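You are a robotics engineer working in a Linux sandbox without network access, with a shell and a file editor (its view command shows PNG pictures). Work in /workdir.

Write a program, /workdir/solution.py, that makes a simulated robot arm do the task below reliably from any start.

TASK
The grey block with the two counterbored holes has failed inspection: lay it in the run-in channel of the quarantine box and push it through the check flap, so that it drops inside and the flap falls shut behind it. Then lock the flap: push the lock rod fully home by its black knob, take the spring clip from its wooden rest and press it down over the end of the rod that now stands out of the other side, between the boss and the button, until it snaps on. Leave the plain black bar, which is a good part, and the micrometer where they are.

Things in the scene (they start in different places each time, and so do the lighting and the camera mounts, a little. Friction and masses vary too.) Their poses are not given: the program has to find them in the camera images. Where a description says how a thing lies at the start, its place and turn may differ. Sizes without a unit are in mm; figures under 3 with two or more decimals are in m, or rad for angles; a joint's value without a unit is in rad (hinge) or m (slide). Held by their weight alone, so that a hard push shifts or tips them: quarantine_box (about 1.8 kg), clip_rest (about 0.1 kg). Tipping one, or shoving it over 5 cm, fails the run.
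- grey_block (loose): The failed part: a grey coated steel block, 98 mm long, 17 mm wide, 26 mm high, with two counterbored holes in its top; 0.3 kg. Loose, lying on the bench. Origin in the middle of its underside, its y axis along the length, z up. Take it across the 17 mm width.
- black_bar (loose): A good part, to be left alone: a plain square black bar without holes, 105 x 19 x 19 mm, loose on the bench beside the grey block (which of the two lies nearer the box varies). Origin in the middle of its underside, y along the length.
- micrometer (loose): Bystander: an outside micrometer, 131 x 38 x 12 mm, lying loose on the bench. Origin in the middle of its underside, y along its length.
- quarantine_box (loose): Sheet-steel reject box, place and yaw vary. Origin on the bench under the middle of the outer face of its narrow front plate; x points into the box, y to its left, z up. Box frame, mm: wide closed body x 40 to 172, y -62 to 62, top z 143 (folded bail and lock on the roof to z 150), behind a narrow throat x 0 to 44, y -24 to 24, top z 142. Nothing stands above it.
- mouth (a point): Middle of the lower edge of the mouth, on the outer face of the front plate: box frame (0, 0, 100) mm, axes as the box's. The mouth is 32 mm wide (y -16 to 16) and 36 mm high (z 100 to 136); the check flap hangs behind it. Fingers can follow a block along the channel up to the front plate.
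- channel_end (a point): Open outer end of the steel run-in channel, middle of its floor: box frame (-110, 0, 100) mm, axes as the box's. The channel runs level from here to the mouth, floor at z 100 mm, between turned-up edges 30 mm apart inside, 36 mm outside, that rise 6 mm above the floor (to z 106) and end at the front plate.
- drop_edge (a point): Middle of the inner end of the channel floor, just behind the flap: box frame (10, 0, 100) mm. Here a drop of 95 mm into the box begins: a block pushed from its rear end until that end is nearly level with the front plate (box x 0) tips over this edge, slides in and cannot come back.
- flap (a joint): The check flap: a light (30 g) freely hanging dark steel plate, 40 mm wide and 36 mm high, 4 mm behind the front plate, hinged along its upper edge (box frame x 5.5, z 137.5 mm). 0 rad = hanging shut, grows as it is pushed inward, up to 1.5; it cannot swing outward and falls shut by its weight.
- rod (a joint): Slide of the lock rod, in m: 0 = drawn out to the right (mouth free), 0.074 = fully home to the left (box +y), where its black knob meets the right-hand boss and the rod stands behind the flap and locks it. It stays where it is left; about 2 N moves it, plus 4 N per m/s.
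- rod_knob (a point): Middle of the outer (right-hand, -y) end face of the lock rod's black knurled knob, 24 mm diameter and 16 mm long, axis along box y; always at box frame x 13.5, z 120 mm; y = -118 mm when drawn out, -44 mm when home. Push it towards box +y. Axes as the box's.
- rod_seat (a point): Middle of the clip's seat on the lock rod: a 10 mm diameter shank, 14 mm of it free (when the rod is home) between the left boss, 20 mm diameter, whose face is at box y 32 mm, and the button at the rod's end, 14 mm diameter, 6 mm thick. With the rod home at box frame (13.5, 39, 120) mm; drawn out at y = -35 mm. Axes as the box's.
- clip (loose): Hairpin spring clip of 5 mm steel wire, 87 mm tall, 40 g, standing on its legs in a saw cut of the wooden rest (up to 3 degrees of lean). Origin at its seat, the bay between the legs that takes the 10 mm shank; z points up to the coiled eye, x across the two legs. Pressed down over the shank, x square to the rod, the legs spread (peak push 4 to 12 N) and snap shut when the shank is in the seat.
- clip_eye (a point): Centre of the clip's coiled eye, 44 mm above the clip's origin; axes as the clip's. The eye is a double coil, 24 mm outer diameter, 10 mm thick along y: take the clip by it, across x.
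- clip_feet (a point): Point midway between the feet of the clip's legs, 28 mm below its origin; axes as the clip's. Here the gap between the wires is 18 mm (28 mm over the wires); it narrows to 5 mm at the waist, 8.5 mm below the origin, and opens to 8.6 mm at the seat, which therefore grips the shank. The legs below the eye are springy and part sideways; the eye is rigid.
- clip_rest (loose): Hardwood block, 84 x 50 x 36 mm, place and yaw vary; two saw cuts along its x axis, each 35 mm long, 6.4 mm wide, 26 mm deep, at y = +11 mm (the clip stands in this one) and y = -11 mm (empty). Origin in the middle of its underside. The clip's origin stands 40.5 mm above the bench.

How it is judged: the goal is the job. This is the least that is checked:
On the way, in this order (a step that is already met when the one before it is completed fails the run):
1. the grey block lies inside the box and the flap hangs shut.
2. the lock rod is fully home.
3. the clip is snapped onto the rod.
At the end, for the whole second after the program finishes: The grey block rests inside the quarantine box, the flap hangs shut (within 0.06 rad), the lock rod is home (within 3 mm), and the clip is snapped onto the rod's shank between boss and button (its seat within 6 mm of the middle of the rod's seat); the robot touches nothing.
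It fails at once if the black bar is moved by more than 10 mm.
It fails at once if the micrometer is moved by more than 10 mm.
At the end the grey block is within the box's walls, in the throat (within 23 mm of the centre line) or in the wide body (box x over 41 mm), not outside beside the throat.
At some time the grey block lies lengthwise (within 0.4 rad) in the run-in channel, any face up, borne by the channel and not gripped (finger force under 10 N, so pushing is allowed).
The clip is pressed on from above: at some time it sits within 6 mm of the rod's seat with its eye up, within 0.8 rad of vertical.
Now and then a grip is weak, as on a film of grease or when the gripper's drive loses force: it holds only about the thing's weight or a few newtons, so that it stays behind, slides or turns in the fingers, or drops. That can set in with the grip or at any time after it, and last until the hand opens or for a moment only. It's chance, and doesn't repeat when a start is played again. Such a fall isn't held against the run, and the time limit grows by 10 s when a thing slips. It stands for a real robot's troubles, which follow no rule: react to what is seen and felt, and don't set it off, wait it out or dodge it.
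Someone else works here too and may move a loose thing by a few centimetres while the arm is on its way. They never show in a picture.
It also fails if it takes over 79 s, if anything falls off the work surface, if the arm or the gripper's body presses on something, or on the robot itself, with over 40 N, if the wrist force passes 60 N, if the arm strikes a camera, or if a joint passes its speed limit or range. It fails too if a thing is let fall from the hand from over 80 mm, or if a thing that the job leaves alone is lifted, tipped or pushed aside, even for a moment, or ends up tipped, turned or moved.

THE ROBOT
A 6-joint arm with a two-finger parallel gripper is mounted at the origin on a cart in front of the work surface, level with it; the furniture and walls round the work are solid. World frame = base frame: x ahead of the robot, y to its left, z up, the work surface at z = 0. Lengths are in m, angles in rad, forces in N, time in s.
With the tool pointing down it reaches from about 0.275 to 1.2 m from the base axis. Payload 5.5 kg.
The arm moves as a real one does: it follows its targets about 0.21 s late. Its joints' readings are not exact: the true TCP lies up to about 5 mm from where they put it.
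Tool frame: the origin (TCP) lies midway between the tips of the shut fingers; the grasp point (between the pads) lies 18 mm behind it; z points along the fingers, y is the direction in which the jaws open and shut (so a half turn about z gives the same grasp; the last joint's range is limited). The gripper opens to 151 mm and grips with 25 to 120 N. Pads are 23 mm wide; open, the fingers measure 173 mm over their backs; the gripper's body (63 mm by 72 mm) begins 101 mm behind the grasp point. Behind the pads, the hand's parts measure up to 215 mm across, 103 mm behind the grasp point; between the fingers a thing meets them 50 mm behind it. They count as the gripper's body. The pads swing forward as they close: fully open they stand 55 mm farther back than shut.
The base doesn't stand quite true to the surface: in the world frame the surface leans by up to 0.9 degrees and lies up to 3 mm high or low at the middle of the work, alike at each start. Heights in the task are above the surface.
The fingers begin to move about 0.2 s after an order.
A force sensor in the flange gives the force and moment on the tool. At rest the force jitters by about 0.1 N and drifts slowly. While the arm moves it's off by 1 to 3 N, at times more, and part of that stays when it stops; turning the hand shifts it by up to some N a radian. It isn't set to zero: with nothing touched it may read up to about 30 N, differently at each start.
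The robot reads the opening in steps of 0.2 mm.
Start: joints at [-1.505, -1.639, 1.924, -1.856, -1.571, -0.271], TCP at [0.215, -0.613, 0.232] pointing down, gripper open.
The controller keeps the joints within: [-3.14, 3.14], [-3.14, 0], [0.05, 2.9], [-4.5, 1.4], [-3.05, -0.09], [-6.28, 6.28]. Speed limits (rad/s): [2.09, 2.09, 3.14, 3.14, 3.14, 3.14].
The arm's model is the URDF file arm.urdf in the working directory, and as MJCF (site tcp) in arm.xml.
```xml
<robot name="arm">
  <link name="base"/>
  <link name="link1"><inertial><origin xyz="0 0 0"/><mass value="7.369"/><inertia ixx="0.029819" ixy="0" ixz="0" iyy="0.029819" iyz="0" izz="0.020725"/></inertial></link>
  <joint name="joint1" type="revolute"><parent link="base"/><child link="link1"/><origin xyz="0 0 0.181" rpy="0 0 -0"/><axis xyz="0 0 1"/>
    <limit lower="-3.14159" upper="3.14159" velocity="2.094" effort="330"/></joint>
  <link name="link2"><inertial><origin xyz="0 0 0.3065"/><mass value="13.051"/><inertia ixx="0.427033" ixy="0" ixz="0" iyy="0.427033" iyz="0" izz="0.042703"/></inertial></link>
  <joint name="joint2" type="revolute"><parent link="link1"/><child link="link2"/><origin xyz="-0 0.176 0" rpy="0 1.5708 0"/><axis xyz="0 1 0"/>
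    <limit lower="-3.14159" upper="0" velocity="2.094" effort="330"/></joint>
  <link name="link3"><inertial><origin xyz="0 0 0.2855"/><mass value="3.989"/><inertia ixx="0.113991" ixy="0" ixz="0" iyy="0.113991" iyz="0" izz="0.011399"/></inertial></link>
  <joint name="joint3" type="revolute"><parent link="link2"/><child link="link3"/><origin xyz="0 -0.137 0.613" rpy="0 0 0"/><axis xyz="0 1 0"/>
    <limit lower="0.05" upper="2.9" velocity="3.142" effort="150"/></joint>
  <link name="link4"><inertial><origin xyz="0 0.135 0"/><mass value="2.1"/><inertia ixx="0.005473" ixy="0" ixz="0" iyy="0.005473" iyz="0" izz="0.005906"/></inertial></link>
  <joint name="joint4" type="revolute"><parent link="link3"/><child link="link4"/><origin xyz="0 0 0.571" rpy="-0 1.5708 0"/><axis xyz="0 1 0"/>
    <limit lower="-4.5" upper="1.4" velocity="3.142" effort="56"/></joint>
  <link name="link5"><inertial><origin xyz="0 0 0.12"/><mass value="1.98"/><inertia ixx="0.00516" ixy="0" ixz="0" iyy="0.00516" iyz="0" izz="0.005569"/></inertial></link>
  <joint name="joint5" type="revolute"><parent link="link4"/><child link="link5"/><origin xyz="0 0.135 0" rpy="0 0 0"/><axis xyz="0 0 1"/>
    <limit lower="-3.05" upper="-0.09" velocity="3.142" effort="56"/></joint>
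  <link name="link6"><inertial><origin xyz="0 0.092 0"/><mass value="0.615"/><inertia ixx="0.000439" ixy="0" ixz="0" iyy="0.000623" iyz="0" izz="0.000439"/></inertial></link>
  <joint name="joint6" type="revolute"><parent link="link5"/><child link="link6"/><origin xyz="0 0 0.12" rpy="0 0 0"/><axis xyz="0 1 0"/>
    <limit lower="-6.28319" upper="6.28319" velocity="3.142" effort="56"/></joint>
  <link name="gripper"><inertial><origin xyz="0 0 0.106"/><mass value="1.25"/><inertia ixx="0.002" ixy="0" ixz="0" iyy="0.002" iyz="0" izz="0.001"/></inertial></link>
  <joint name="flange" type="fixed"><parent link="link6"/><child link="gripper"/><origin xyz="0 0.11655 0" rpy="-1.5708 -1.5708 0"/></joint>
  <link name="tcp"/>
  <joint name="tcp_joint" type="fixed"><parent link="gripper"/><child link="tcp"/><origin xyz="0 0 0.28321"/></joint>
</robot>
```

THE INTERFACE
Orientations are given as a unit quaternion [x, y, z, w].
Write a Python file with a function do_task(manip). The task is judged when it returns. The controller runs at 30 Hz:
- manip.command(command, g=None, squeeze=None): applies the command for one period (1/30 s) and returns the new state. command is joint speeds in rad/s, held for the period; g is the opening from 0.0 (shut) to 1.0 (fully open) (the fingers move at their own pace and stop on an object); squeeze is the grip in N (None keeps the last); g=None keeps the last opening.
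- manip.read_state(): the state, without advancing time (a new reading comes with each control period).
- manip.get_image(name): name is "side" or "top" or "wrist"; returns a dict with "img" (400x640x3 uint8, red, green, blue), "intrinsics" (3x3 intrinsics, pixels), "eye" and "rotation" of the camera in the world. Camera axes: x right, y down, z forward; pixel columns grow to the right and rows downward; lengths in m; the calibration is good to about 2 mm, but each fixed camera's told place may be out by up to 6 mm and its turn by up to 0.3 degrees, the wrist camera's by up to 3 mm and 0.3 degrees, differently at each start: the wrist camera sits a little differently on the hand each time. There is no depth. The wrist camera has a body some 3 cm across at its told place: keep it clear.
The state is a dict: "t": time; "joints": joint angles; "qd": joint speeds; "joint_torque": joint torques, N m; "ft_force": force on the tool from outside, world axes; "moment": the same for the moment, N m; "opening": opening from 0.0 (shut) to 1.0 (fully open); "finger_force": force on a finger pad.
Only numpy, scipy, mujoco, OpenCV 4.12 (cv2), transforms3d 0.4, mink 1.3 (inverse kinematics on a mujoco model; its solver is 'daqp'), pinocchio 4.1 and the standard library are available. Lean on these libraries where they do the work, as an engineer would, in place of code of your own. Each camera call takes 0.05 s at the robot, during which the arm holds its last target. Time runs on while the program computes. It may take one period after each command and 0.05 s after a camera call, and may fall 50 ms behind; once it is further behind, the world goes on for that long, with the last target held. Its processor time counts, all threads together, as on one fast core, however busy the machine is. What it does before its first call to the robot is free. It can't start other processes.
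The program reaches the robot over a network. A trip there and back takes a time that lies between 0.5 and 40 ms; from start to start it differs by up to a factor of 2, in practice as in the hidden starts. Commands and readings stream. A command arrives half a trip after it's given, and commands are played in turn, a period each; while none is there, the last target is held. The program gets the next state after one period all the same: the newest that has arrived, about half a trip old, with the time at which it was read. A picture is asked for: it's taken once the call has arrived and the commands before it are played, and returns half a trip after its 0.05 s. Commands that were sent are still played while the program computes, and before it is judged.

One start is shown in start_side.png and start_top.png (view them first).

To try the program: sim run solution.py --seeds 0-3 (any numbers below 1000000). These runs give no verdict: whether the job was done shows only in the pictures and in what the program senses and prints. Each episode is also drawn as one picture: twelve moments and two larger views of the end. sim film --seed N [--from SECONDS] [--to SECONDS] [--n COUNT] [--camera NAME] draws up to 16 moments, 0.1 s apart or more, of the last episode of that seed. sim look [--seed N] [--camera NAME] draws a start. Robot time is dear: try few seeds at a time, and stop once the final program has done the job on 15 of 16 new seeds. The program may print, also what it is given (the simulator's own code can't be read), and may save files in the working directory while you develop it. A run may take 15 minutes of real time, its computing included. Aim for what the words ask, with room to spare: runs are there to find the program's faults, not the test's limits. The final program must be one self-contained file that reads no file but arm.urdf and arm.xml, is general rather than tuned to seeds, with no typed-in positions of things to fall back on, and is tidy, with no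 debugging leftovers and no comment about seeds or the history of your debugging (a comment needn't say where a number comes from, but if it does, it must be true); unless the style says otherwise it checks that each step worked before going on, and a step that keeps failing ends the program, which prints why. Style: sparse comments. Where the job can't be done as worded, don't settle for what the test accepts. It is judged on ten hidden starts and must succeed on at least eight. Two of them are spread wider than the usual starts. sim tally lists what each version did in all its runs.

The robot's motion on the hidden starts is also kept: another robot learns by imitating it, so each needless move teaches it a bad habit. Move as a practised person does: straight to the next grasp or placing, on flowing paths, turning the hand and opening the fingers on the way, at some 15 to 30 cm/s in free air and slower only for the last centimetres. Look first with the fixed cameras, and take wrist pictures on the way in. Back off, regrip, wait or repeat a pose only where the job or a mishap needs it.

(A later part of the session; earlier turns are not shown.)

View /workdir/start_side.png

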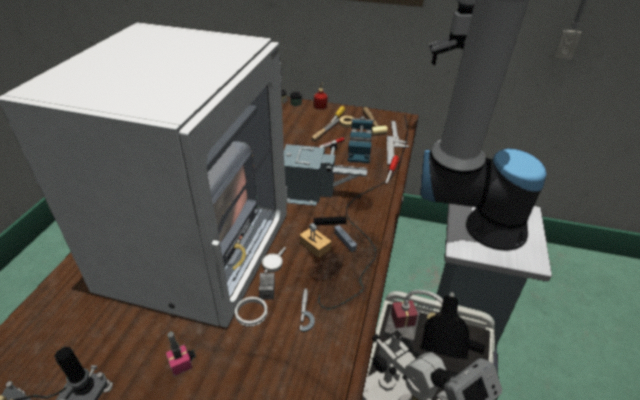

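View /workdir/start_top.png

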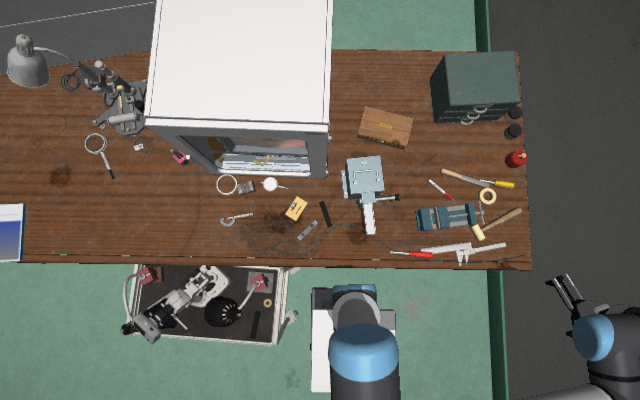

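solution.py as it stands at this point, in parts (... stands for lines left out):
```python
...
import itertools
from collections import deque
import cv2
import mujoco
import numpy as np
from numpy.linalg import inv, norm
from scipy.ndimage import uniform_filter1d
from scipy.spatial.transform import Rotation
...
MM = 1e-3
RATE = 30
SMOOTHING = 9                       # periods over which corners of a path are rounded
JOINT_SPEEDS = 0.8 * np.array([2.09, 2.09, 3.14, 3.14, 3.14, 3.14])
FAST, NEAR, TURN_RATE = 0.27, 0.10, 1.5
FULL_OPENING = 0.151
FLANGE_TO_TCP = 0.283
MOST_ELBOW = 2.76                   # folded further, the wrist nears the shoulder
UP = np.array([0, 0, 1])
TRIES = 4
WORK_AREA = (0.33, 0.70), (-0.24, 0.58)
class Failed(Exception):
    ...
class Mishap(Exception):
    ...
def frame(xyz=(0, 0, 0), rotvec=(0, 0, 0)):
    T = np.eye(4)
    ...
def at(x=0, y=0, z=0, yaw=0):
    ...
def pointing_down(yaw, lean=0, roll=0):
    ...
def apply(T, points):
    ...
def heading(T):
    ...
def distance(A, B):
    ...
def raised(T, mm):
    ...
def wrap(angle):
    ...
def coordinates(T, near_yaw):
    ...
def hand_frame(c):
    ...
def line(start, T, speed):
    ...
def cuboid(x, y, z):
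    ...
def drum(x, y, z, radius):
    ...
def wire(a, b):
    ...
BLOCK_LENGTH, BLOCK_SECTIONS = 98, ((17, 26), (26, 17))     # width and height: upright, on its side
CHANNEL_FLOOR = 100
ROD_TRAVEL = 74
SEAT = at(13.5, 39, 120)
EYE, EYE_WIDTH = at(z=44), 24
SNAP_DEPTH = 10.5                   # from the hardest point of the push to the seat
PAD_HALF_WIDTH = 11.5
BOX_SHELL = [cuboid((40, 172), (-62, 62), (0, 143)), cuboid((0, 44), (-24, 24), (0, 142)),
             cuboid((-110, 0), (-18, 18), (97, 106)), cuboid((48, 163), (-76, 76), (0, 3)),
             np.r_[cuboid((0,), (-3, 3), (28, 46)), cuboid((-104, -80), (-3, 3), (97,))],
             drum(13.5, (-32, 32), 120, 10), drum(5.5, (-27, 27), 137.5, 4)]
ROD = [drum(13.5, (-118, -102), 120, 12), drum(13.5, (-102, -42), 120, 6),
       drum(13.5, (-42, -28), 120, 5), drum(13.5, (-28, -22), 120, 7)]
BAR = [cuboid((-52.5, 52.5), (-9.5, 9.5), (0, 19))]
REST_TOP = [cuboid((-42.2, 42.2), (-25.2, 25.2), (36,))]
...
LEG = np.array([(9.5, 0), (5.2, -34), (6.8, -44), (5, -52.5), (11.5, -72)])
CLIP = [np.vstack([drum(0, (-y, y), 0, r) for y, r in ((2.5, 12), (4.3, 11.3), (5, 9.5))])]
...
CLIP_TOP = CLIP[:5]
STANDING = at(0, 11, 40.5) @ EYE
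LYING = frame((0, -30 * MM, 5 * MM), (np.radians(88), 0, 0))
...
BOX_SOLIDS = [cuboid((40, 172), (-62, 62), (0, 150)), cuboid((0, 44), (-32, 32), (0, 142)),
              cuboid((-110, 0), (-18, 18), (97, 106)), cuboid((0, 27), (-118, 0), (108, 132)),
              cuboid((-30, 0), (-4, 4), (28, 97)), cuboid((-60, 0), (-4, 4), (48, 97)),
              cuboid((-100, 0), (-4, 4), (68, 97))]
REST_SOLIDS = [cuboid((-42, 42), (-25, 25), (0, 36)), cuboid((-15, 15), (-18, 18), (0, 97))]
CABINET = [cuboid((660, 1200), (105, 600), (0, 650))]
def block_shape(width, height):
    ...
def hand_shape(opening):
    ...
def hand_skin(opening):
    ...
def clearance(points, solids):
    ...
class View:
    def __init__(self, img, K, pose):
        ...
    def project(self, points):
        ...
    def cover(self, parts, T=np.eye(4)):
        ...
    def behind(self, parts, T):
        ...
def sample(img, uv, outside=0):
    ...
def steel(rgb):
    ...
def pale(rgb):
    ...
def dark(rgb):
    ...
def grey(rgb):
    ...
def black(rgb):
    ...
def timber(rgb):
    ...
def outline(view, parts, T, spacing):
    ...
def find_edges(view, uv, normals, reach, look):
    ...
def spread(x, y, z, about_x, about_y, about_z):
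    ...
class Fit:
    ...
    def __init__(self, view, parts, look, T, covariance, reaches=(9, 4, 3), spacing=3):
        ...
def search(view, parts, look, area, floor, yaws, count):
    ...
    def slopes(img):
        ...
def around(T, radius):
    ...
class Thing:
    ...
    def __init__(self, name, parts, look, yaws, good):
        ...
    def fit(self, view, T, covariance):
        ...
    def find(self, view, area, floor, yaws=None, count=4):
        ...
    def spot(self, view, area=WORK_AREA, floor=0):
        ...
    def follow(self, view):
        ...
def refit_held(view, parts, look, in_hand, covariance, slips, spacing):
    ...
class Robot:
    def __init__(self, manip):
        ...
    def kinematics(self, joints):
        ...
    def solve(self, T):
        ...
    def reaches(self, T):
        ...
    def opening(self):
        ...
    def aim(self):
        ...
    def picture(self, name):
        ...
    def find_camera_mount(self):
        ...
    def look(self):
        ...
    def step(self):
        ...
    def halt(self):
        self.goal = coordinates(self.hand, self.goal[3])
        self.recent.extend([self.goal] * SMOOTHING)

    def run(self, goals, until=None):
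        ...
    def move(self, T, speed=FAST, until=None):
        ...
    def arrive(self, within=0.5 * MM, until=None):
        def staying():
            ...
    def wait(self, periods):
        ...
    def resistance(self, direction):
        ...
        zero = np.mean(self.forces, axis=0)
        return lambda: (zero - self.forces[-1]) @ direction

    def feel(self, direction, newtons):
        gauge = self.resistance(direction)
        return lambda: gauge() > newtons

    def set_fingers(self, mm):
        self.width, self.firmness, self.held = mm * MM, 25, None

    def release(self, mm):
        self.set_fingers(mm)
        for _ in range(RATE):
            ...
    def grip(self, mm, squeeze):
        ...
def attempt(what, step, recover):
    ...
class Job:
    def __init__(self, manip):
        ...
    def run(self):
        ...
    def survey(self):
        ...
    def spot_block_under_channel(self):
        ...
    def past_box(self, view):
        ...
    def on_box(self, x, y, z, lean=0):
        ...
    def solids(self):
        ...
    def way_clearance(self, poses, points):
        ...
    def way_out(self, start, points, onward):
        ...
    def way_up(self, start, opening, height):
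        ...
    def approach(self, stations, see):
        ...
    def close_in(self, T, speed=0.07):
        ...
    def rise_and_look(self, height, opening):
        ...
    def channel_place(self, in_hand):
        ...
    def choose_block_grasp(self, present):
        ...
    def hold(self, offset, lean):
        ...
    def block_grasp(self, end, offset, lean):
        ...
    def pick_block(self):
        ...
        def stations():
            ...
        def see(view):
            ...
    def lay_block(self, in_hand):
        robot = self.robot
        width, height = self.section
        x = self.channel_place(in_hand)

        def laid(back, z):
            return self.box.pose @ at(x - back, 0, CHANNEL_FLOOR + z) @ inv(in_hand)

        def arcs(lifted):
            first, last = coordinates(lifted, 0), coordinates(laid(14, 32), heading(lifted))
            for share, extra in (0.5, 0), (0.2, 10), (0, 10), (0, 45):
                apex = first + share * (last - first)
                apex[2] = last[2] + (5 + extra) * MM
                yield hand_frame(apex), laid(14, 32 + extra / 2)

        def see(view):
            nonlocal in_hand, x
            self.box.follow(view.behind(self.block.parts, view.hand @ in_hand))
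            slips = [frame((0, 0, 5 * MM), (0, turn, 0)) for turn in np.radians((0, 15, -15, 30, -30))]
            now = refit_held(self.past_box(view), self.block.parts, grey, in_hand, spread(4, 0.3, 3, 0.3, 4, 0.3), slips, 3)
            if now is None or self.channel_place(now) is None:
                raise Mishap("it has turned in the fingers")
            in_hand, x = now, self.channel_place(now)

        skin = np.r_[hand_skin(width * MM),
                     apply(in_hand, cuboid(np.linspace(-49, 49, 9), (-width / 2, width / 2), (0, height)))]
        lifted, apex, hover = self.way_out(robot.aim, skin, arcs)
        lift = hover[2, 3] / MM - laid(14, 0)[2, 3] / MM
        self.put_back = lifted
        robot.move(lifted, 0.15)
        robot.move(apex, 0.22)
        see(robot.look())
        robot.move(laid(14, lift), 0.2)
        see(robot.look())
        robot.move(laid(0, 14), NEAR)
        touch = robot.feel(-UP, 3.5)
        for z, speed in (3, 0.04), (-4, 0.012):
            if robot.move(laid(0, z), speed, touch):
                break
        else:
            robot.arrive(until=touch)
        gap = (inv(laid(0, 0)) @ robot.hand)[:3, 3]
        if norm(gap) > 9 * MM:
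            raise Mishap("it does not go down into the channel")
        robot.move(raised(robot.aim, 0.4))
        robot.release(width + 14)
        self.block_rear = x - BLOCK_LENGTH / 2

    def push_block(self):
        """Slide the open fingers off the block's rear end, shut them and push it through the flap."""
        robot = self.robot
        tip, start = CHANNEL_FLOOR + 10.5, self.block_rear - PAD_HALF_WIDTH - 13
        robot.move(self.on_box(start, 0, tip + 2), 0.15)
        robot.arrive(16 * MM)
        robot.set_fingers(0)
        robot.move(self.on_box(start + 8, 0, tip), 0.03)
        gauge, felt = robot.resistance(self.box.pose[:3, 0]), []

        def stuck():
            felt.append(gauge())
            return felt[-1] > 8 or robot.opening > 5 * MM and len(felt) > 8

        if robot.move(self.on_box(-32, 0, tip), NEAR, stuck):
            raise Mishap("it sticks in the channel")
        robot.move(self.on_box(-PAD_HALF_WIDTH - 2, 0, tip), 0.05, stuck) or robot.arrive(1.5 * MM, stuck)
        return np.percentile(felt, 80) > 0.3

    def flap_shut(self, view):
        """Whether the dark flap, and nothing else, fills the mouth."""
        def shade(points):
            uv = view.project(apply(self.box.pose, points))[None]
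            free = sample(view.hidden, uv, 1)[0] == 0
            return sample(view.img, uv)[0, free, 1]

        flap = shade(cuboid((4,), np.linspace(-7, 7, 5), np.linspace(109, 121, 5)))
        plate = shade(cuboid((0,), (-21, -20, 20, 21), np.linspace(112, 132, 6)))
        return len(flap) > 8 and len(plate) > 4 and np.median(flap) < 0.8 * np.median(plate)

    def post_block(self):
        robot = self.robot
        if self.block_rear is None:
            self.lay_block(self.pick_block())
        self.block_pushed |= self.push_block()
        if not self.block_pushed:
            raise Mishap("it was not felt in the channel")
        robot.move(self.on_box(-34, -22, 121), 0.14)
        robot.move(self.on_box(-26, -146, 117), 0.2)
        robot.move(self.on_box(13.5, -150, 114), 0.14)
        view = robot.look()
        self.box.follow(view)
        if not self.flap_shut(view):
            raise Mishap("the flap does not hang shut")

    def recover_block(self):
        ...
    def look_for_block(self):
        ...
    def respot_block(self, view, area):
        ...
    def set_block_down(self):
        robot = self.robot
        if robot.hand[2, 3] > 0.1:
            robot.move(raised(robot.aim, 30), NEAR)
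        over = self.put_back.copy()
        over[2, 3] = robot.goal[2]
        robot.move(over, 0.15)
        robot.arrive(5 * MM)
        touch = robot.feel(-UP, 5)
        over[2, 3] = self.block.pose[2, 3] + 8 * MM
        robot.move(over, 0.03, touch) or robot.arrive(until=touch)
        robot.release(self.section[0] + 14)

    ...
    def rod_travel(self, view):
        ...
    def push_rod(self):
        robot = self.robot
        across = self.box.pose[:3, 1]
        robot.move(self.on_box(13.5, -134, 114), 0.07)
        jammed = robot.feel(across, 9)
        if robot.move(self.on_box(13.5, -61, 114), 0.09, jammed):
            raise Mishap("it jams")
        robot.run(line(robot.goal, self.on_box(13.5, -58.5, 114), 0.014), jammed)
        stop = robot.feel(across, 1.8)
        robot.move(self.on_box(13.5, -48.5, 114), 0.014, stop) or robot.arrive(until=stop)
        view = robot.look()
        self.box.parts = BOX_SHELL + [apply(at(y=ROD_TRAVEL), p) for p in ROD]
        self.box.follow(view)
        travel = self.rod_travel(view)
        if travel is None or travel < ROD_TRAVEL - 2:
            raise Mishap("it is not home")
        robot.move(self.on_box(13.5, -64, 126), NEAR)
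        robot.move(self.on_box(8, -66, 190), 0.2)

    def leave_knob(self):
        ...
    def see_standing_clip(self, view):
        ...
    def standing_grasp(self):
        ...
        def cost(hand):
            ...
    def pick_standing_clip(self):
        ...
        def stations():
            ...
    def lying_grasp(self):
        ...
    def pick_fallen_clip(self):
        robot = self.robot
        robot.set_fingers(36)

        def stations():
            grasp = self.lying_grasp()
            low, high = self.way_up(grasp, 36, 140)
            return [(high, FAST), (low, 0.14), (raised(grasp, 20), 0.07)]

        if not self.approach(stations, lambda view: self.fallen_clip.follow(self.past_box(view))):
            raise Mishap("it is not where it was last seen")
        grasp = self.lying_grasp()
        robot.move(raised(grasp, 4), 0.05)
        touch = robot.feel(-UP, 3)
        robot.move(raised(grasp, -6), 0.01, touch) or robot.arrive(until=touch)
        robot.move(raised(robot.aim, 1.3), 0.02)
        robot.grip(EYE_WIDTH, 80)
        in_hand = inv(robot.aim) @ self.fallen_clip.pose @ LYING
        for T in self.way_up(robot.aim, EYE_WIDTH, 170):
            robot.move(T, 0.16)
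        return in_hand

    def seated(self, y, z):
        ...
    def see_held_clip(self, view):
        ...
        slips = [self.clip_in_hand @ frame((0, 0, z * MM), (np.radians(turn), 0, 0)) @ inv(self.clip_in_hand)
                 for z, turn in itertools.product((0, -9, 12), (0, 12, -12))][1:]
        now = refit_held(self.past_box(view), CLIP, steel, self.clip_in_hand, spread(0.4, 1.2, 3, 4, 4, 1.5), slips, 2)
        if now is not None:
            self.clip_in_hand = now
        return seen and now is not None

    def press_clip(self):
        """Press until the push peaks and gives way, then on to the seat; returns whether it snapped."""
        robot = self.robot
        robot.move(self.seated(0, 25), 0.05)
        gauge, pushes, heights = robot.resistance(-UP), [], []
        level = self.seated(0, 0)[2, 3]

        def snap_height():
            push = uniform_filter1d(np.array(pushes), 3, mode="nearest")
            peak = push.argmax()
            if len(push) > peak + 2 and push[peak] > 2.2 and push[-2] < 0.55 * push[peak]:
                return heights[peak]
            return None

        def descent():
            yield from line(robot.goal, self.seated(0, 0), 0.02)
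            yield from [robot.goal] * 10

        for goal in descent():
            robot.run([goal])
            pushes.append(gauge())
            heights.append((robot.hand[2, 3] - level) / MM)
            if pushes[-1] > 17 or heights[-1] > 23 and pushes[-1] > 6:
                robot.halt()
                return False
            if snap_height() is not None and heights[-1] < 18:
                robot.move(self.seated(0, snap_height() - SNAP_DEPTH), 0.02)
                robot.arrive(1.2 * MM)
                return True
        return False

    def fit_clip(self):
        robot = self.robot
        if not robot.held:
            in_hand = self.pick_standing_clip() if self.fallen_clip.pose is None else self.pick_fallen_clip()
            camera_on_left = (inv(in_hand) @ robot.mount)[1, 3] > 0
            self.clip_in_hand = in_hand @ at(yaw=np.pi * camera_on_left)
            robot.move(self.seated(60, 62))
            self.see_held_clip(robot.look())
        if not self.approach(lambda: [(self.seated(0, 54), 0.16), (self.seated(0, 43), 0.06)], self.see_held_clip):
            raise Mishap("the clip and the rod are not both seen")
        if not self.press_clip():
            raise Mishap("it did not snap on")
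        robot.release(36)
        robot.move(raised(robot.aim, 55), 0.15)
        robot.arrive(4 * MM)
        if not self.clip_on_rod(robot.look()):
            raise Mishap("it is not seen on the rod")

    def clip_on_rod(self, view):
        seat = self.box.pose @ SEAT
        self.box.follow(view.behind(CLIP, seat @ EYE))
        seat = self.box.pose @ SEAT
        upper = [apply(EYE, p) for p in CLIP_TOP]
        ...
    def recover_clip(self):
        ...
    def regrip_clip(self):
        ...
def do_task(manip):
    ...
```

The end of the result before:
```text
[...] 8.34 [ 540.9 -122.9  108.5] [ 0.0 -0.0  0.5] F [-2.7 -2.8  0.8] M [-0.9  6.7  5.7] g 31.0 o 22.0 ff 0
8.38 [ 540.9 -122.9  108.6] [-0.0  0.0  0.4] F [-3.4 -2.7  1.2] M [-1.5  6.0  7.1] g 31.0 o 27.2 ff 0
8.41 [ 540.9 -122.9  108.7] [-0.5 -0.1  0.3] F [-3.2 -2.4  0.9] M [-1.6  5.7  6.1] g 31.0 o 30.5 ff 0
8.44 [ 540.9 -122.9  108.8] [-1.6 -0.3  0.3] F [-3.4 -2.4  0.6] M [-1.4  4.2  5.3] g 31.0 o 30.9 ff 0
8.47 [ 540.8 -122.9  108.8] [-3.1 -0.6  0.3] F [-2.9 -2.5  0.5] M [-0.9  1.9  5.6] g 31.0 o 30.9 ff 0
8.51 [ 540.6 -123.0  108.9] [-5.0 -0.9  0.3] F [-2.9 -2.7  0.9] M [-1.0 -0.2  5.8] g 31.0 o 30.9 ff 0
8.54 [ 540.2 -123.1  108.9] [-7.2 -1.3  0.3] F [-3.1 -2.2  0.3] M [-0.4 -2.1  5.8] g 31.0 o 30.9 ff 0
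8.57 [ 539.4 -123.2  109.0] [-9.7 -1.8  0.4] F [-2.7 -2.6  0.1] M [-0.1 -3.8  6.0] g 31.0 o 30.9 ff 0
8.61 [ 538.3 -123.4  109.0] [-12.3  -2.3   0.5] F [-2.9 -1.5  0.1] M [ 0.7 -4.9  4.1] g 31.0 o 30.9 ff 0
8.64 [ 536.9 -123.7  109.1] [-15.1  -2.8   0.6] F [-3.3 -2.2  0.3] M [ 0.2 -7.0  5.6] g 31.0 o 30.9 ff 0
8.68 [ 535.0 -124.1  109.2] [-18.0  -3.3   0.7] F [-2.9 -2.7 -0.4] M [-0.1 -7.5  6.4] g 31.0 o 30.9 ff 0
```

```bash
cd /workdir; python3 - <<'E'
s=open('solution.py').read()
def rep(a,b):
    global s
    assert s.count(a)==1,(s.count(a),a); s=s.replace(a,b)
rep("np.median(flap) < 0.8 * np.median(plate)","np.median(flap) < 0.93 * np.percentile(plate, 70)")
rep('''        self.block_pushed |= self.push_block()
        if not self.block_pushed:
            raise Mishap("it was not felt in the channel")
''','''        felt = self.push_block()
        if not felt and not self.block_pushed:
            raise Mishap("it was not felt in the channel")
        self.block_pushed = True
''')
rep('''        if not self.flap_shut(view):''','''        if felt and not self.flap_shut(view):''')
rep('''        self.recent.extend([self.goal] * SMOOTHING)
''','''        self.recent.extend([self.goal] * SMOOTHING)
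        self.step()
''')
rep('''        touch = robot.feel(-UP, 3.5)
        for z, speed in (3, 0.04), (-4, 0.012):
            if robot.move(laid(0, z), speed, touch):
                break
        else:
            robot.arrive(until=touch)
        gap = (inv(laid(0, 0)) @ robot.hand)[:3, 3]
        if norm(gap) > 9 * MM:
            raise Mishap("it does not go down into the channel")
        robot.move(raised(robot.aim, 0.4))
''','''        if not robot.move(laid(0, 4), 0.045, robot.feel(-UP, 5)):
            robot.feel_along(laid(0, -0.5), 0.01, -UP, 2.5)
        if distance(robot.hand, laid(0, 0)) > 14 * MM:
            raise Mishap("it does not go down into the channel")
''')
rep('''    def set_fingers(''','''    def feel_along(self, T, speed, direction, newtons):
        """Go all the way to T unless something resists; returns whether it did."""
        touch = self.feel(direction, newtons)
        return self.move(T, speed, touch) or self.arrive(until=touch)

    def set_fingers(''')
rep('''        touch = robot.feel(-UP, 5)
        over[2, 3] = self.block.pose[2, 3] + 8 * MM
        robot.move(over, 0.03, touch) or robot.arrive(until=touch)
''','''        over[2, 3] = self.block.pose[2, 3] + 8 * MM
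        robot.feel_along(over, 0.03, -UP, 4)
''')
rep('''        stop = robot.feel(across, 1.8)
        robot.move(self.on_box(13.5, -48.5, 114), 0.014, stop) or robot.arrive(until=stop)
''','''        robot.feel_along(self.on_box(13.5, -48.5, 114), 0.014, across, 1.5)
''')
rep("robot.run(line(robot.goal, self.on_box(13.5, -58.5, 114), 0.014), jammed)","robot.move(self.on_box(13.5, -58.5, 114), 0.014, jammed)")
rep('''        touch = robot.feel(-UP, 3)
        robot.move(raised(grasp, -6), 0.01, touch) or robot.arrive(until=touch)
''','''        robot.feel_along(raised(grasp, -6), 0.008, -UP, 2.5)
''')
rep('''        robot.move(self.on_box(-PAD_HALF_WIDTH - 2, 0, tip), 0.05, stuck) or robot.arrive(1.5 * MM, stuck)
''','''        if not robot.move(self.on_box(-PAD_HALF_WIDTH - 2, 0, tip), 0.05, stuck):
            robot.arrive(1.5 * MM, stuck)
''')
a=s.index("    def press_clip(");b=s.index("    def fit_clip(")
s=s[:a]+'''    def press_clip(self):
        """Press until the push peaks and gives way, then on to the seat."""
        robot = self.robot
        robot.move(self.seated(0, 25), 0.05)
        gauge, pushes, heights = robot.resistance(-UP), [], []
        level = self.seated(0, 0)[2, 3]
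        for goal in line(robot.goal, self.seated(0, -12), 0.02):
            robot.run([goal])
            pushes.append(gauge())
            heights.append((robot.hand[2, 3] - level) / MM)
            if pushes[-1] > (6 if heights[-1] > 23 else 17):
                robot.halt()
                raise Mishap("it came down beside the shank")
            push = uniform_filter1d(np.array(pushes), 3, mode="nearest")
            peak = push.argmax()
            if heights[peak] < 20 and len(push) > peak + 2 and push[-2] < min(0.55 * push[peak], push[peak] - 1.8):
                robot.move(self.seated(0, heights[peak] - SNAP_DEPTH), 0.02)
                robot.arrive(1.2 * MM)
                return
            if heights[-1] < 2:
                break
        robot.halt()
        self.clip_perched = True
        raise Mishap("it did not snap on")

'''+s[b:]
rep('''        if not self.press_clip():
            raise Mishap("it did not snap on")
        robot.release(36)
        robot.move(raised(robot.aim, 55), 0.15)
        robot.arrive(4 * MM)
        if not self.clip_on_rod(robot.look()):
            raise Mishap("it is not seen on the rod")
''','''        self.press_clip()
        self.leave_clip()
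        if not self.clip_on_rod(robot.look()):
            raise Mishap("it is not seen on the rod")

    def leave_clip(self):
        robot = self.robot
        robot.release(EYE_WIDTH + 6)
        robot.move(raised(robot.aim, 20), 0.12)
        robot.set_fingers(40)
        robot.move(raised(robot.aim, 40), 0.18)
        robot.arrive(6 * MM)
''')
open('solution.py','w').write(s)
E
grep -n "def fit_clip" -A62 solution.py
```

```text
1063:    def fit_clip(self):
1064-        robot = self.robot
1065-        if not robot.held:
1066-            in_hand = self.pick_standing_clip() if self.fallen_clip.pose is None else self.pick_fallen_clip()
1067-            camera_on_left = (inv(in_hand) @ robot.mount)[1, 3] > 0
1068-            self.clip_in_hand = in_hand @ at(yaw=np.pi * camera_on_left)
1069-            robot.move(self.seated(60, 62))
1070-            self.see_held_clip(robot.look())
1071-        if not self.approach(lambda: [(self.seated(0, 54), 0.16), (self.seated(0, 43), 0.06)], self.see_held_clip):
1072-            raise Mishap("the clip and the rod are not both seen")
1073-        self.press_clip()
1074-        self.leave_clip()
1075-        if not self.clip_on_rod(robot.look()):
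1076-            raise Mishap("it is not seen on the rod")
1077-
1078-    def leave_clip(self):
1079-        robot = self.robot
1080-        robot.release(EYE_WIDTH + 6)
1081-        robot.move(raised(robot.aim, 20), 0.12)
1082-        robot.set_fingers(40)
1083-        robot.move(raised(robot.aim, 40), 0.18)
1084-        robot.arrive(6 * MM)
1085-
1086-    def clip_on_rod(self, view):
1087-        seat = self.box.pose @ SEAT
1088-        self.box.follow(view.behind(CLIP, seat @ EYE))
1089-        seat = self.box.pose @ SEAT
1090-        upper = [apply(EYE, p) for p in CLIP_TOP]
1091-        fit = Fit(self.past_box(view), upper, steel, seat, spread(0.5, 2, 1.5, 4, 12, 2), spacing=2)
1092-        return fit.share > 0.55 and distance(fit.pose, seat) < 5 * MM
1093-
1094-    def recover_clip(self):
1095-        robot = self.robot
1096-        if robot.held:
1097-            return self.regrip_clip()
1098-        lost_at = robot.hand
1099-        view = self.rise_and_look(190, 90)
1100-        self.fallen_clip.pose = None
1101-        if distance(lost_at, self.rest.pose) < 0.16 and self.see_standing_clip(view):
1102-            return
1103-        self.box.follow(view)
1104-        for floor in (0, 36 * MM):
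1105-            area = around(self.rest.pose, 0.04) if floor else around(lost_at, 0.16)
1106-            if self.fallen_clip.spot(self.past_box(view), area, self.rest.pose[2, 3] + floor):
1107-                return
1108-        raise Failed("the clip has fallen and is not seen")
1109-
1110-    def regrip_clip(self):
1111-        robot = self.robot
1112-        robot.move(self.seated(0, 54), 0.06)
1113-
1114-
1115-def do_task(manip):
1116-    try:
1117-        Job(manip).run()
1118-    except Failed as reason:
1119-        print(f"Stopped: {reason}.")
```

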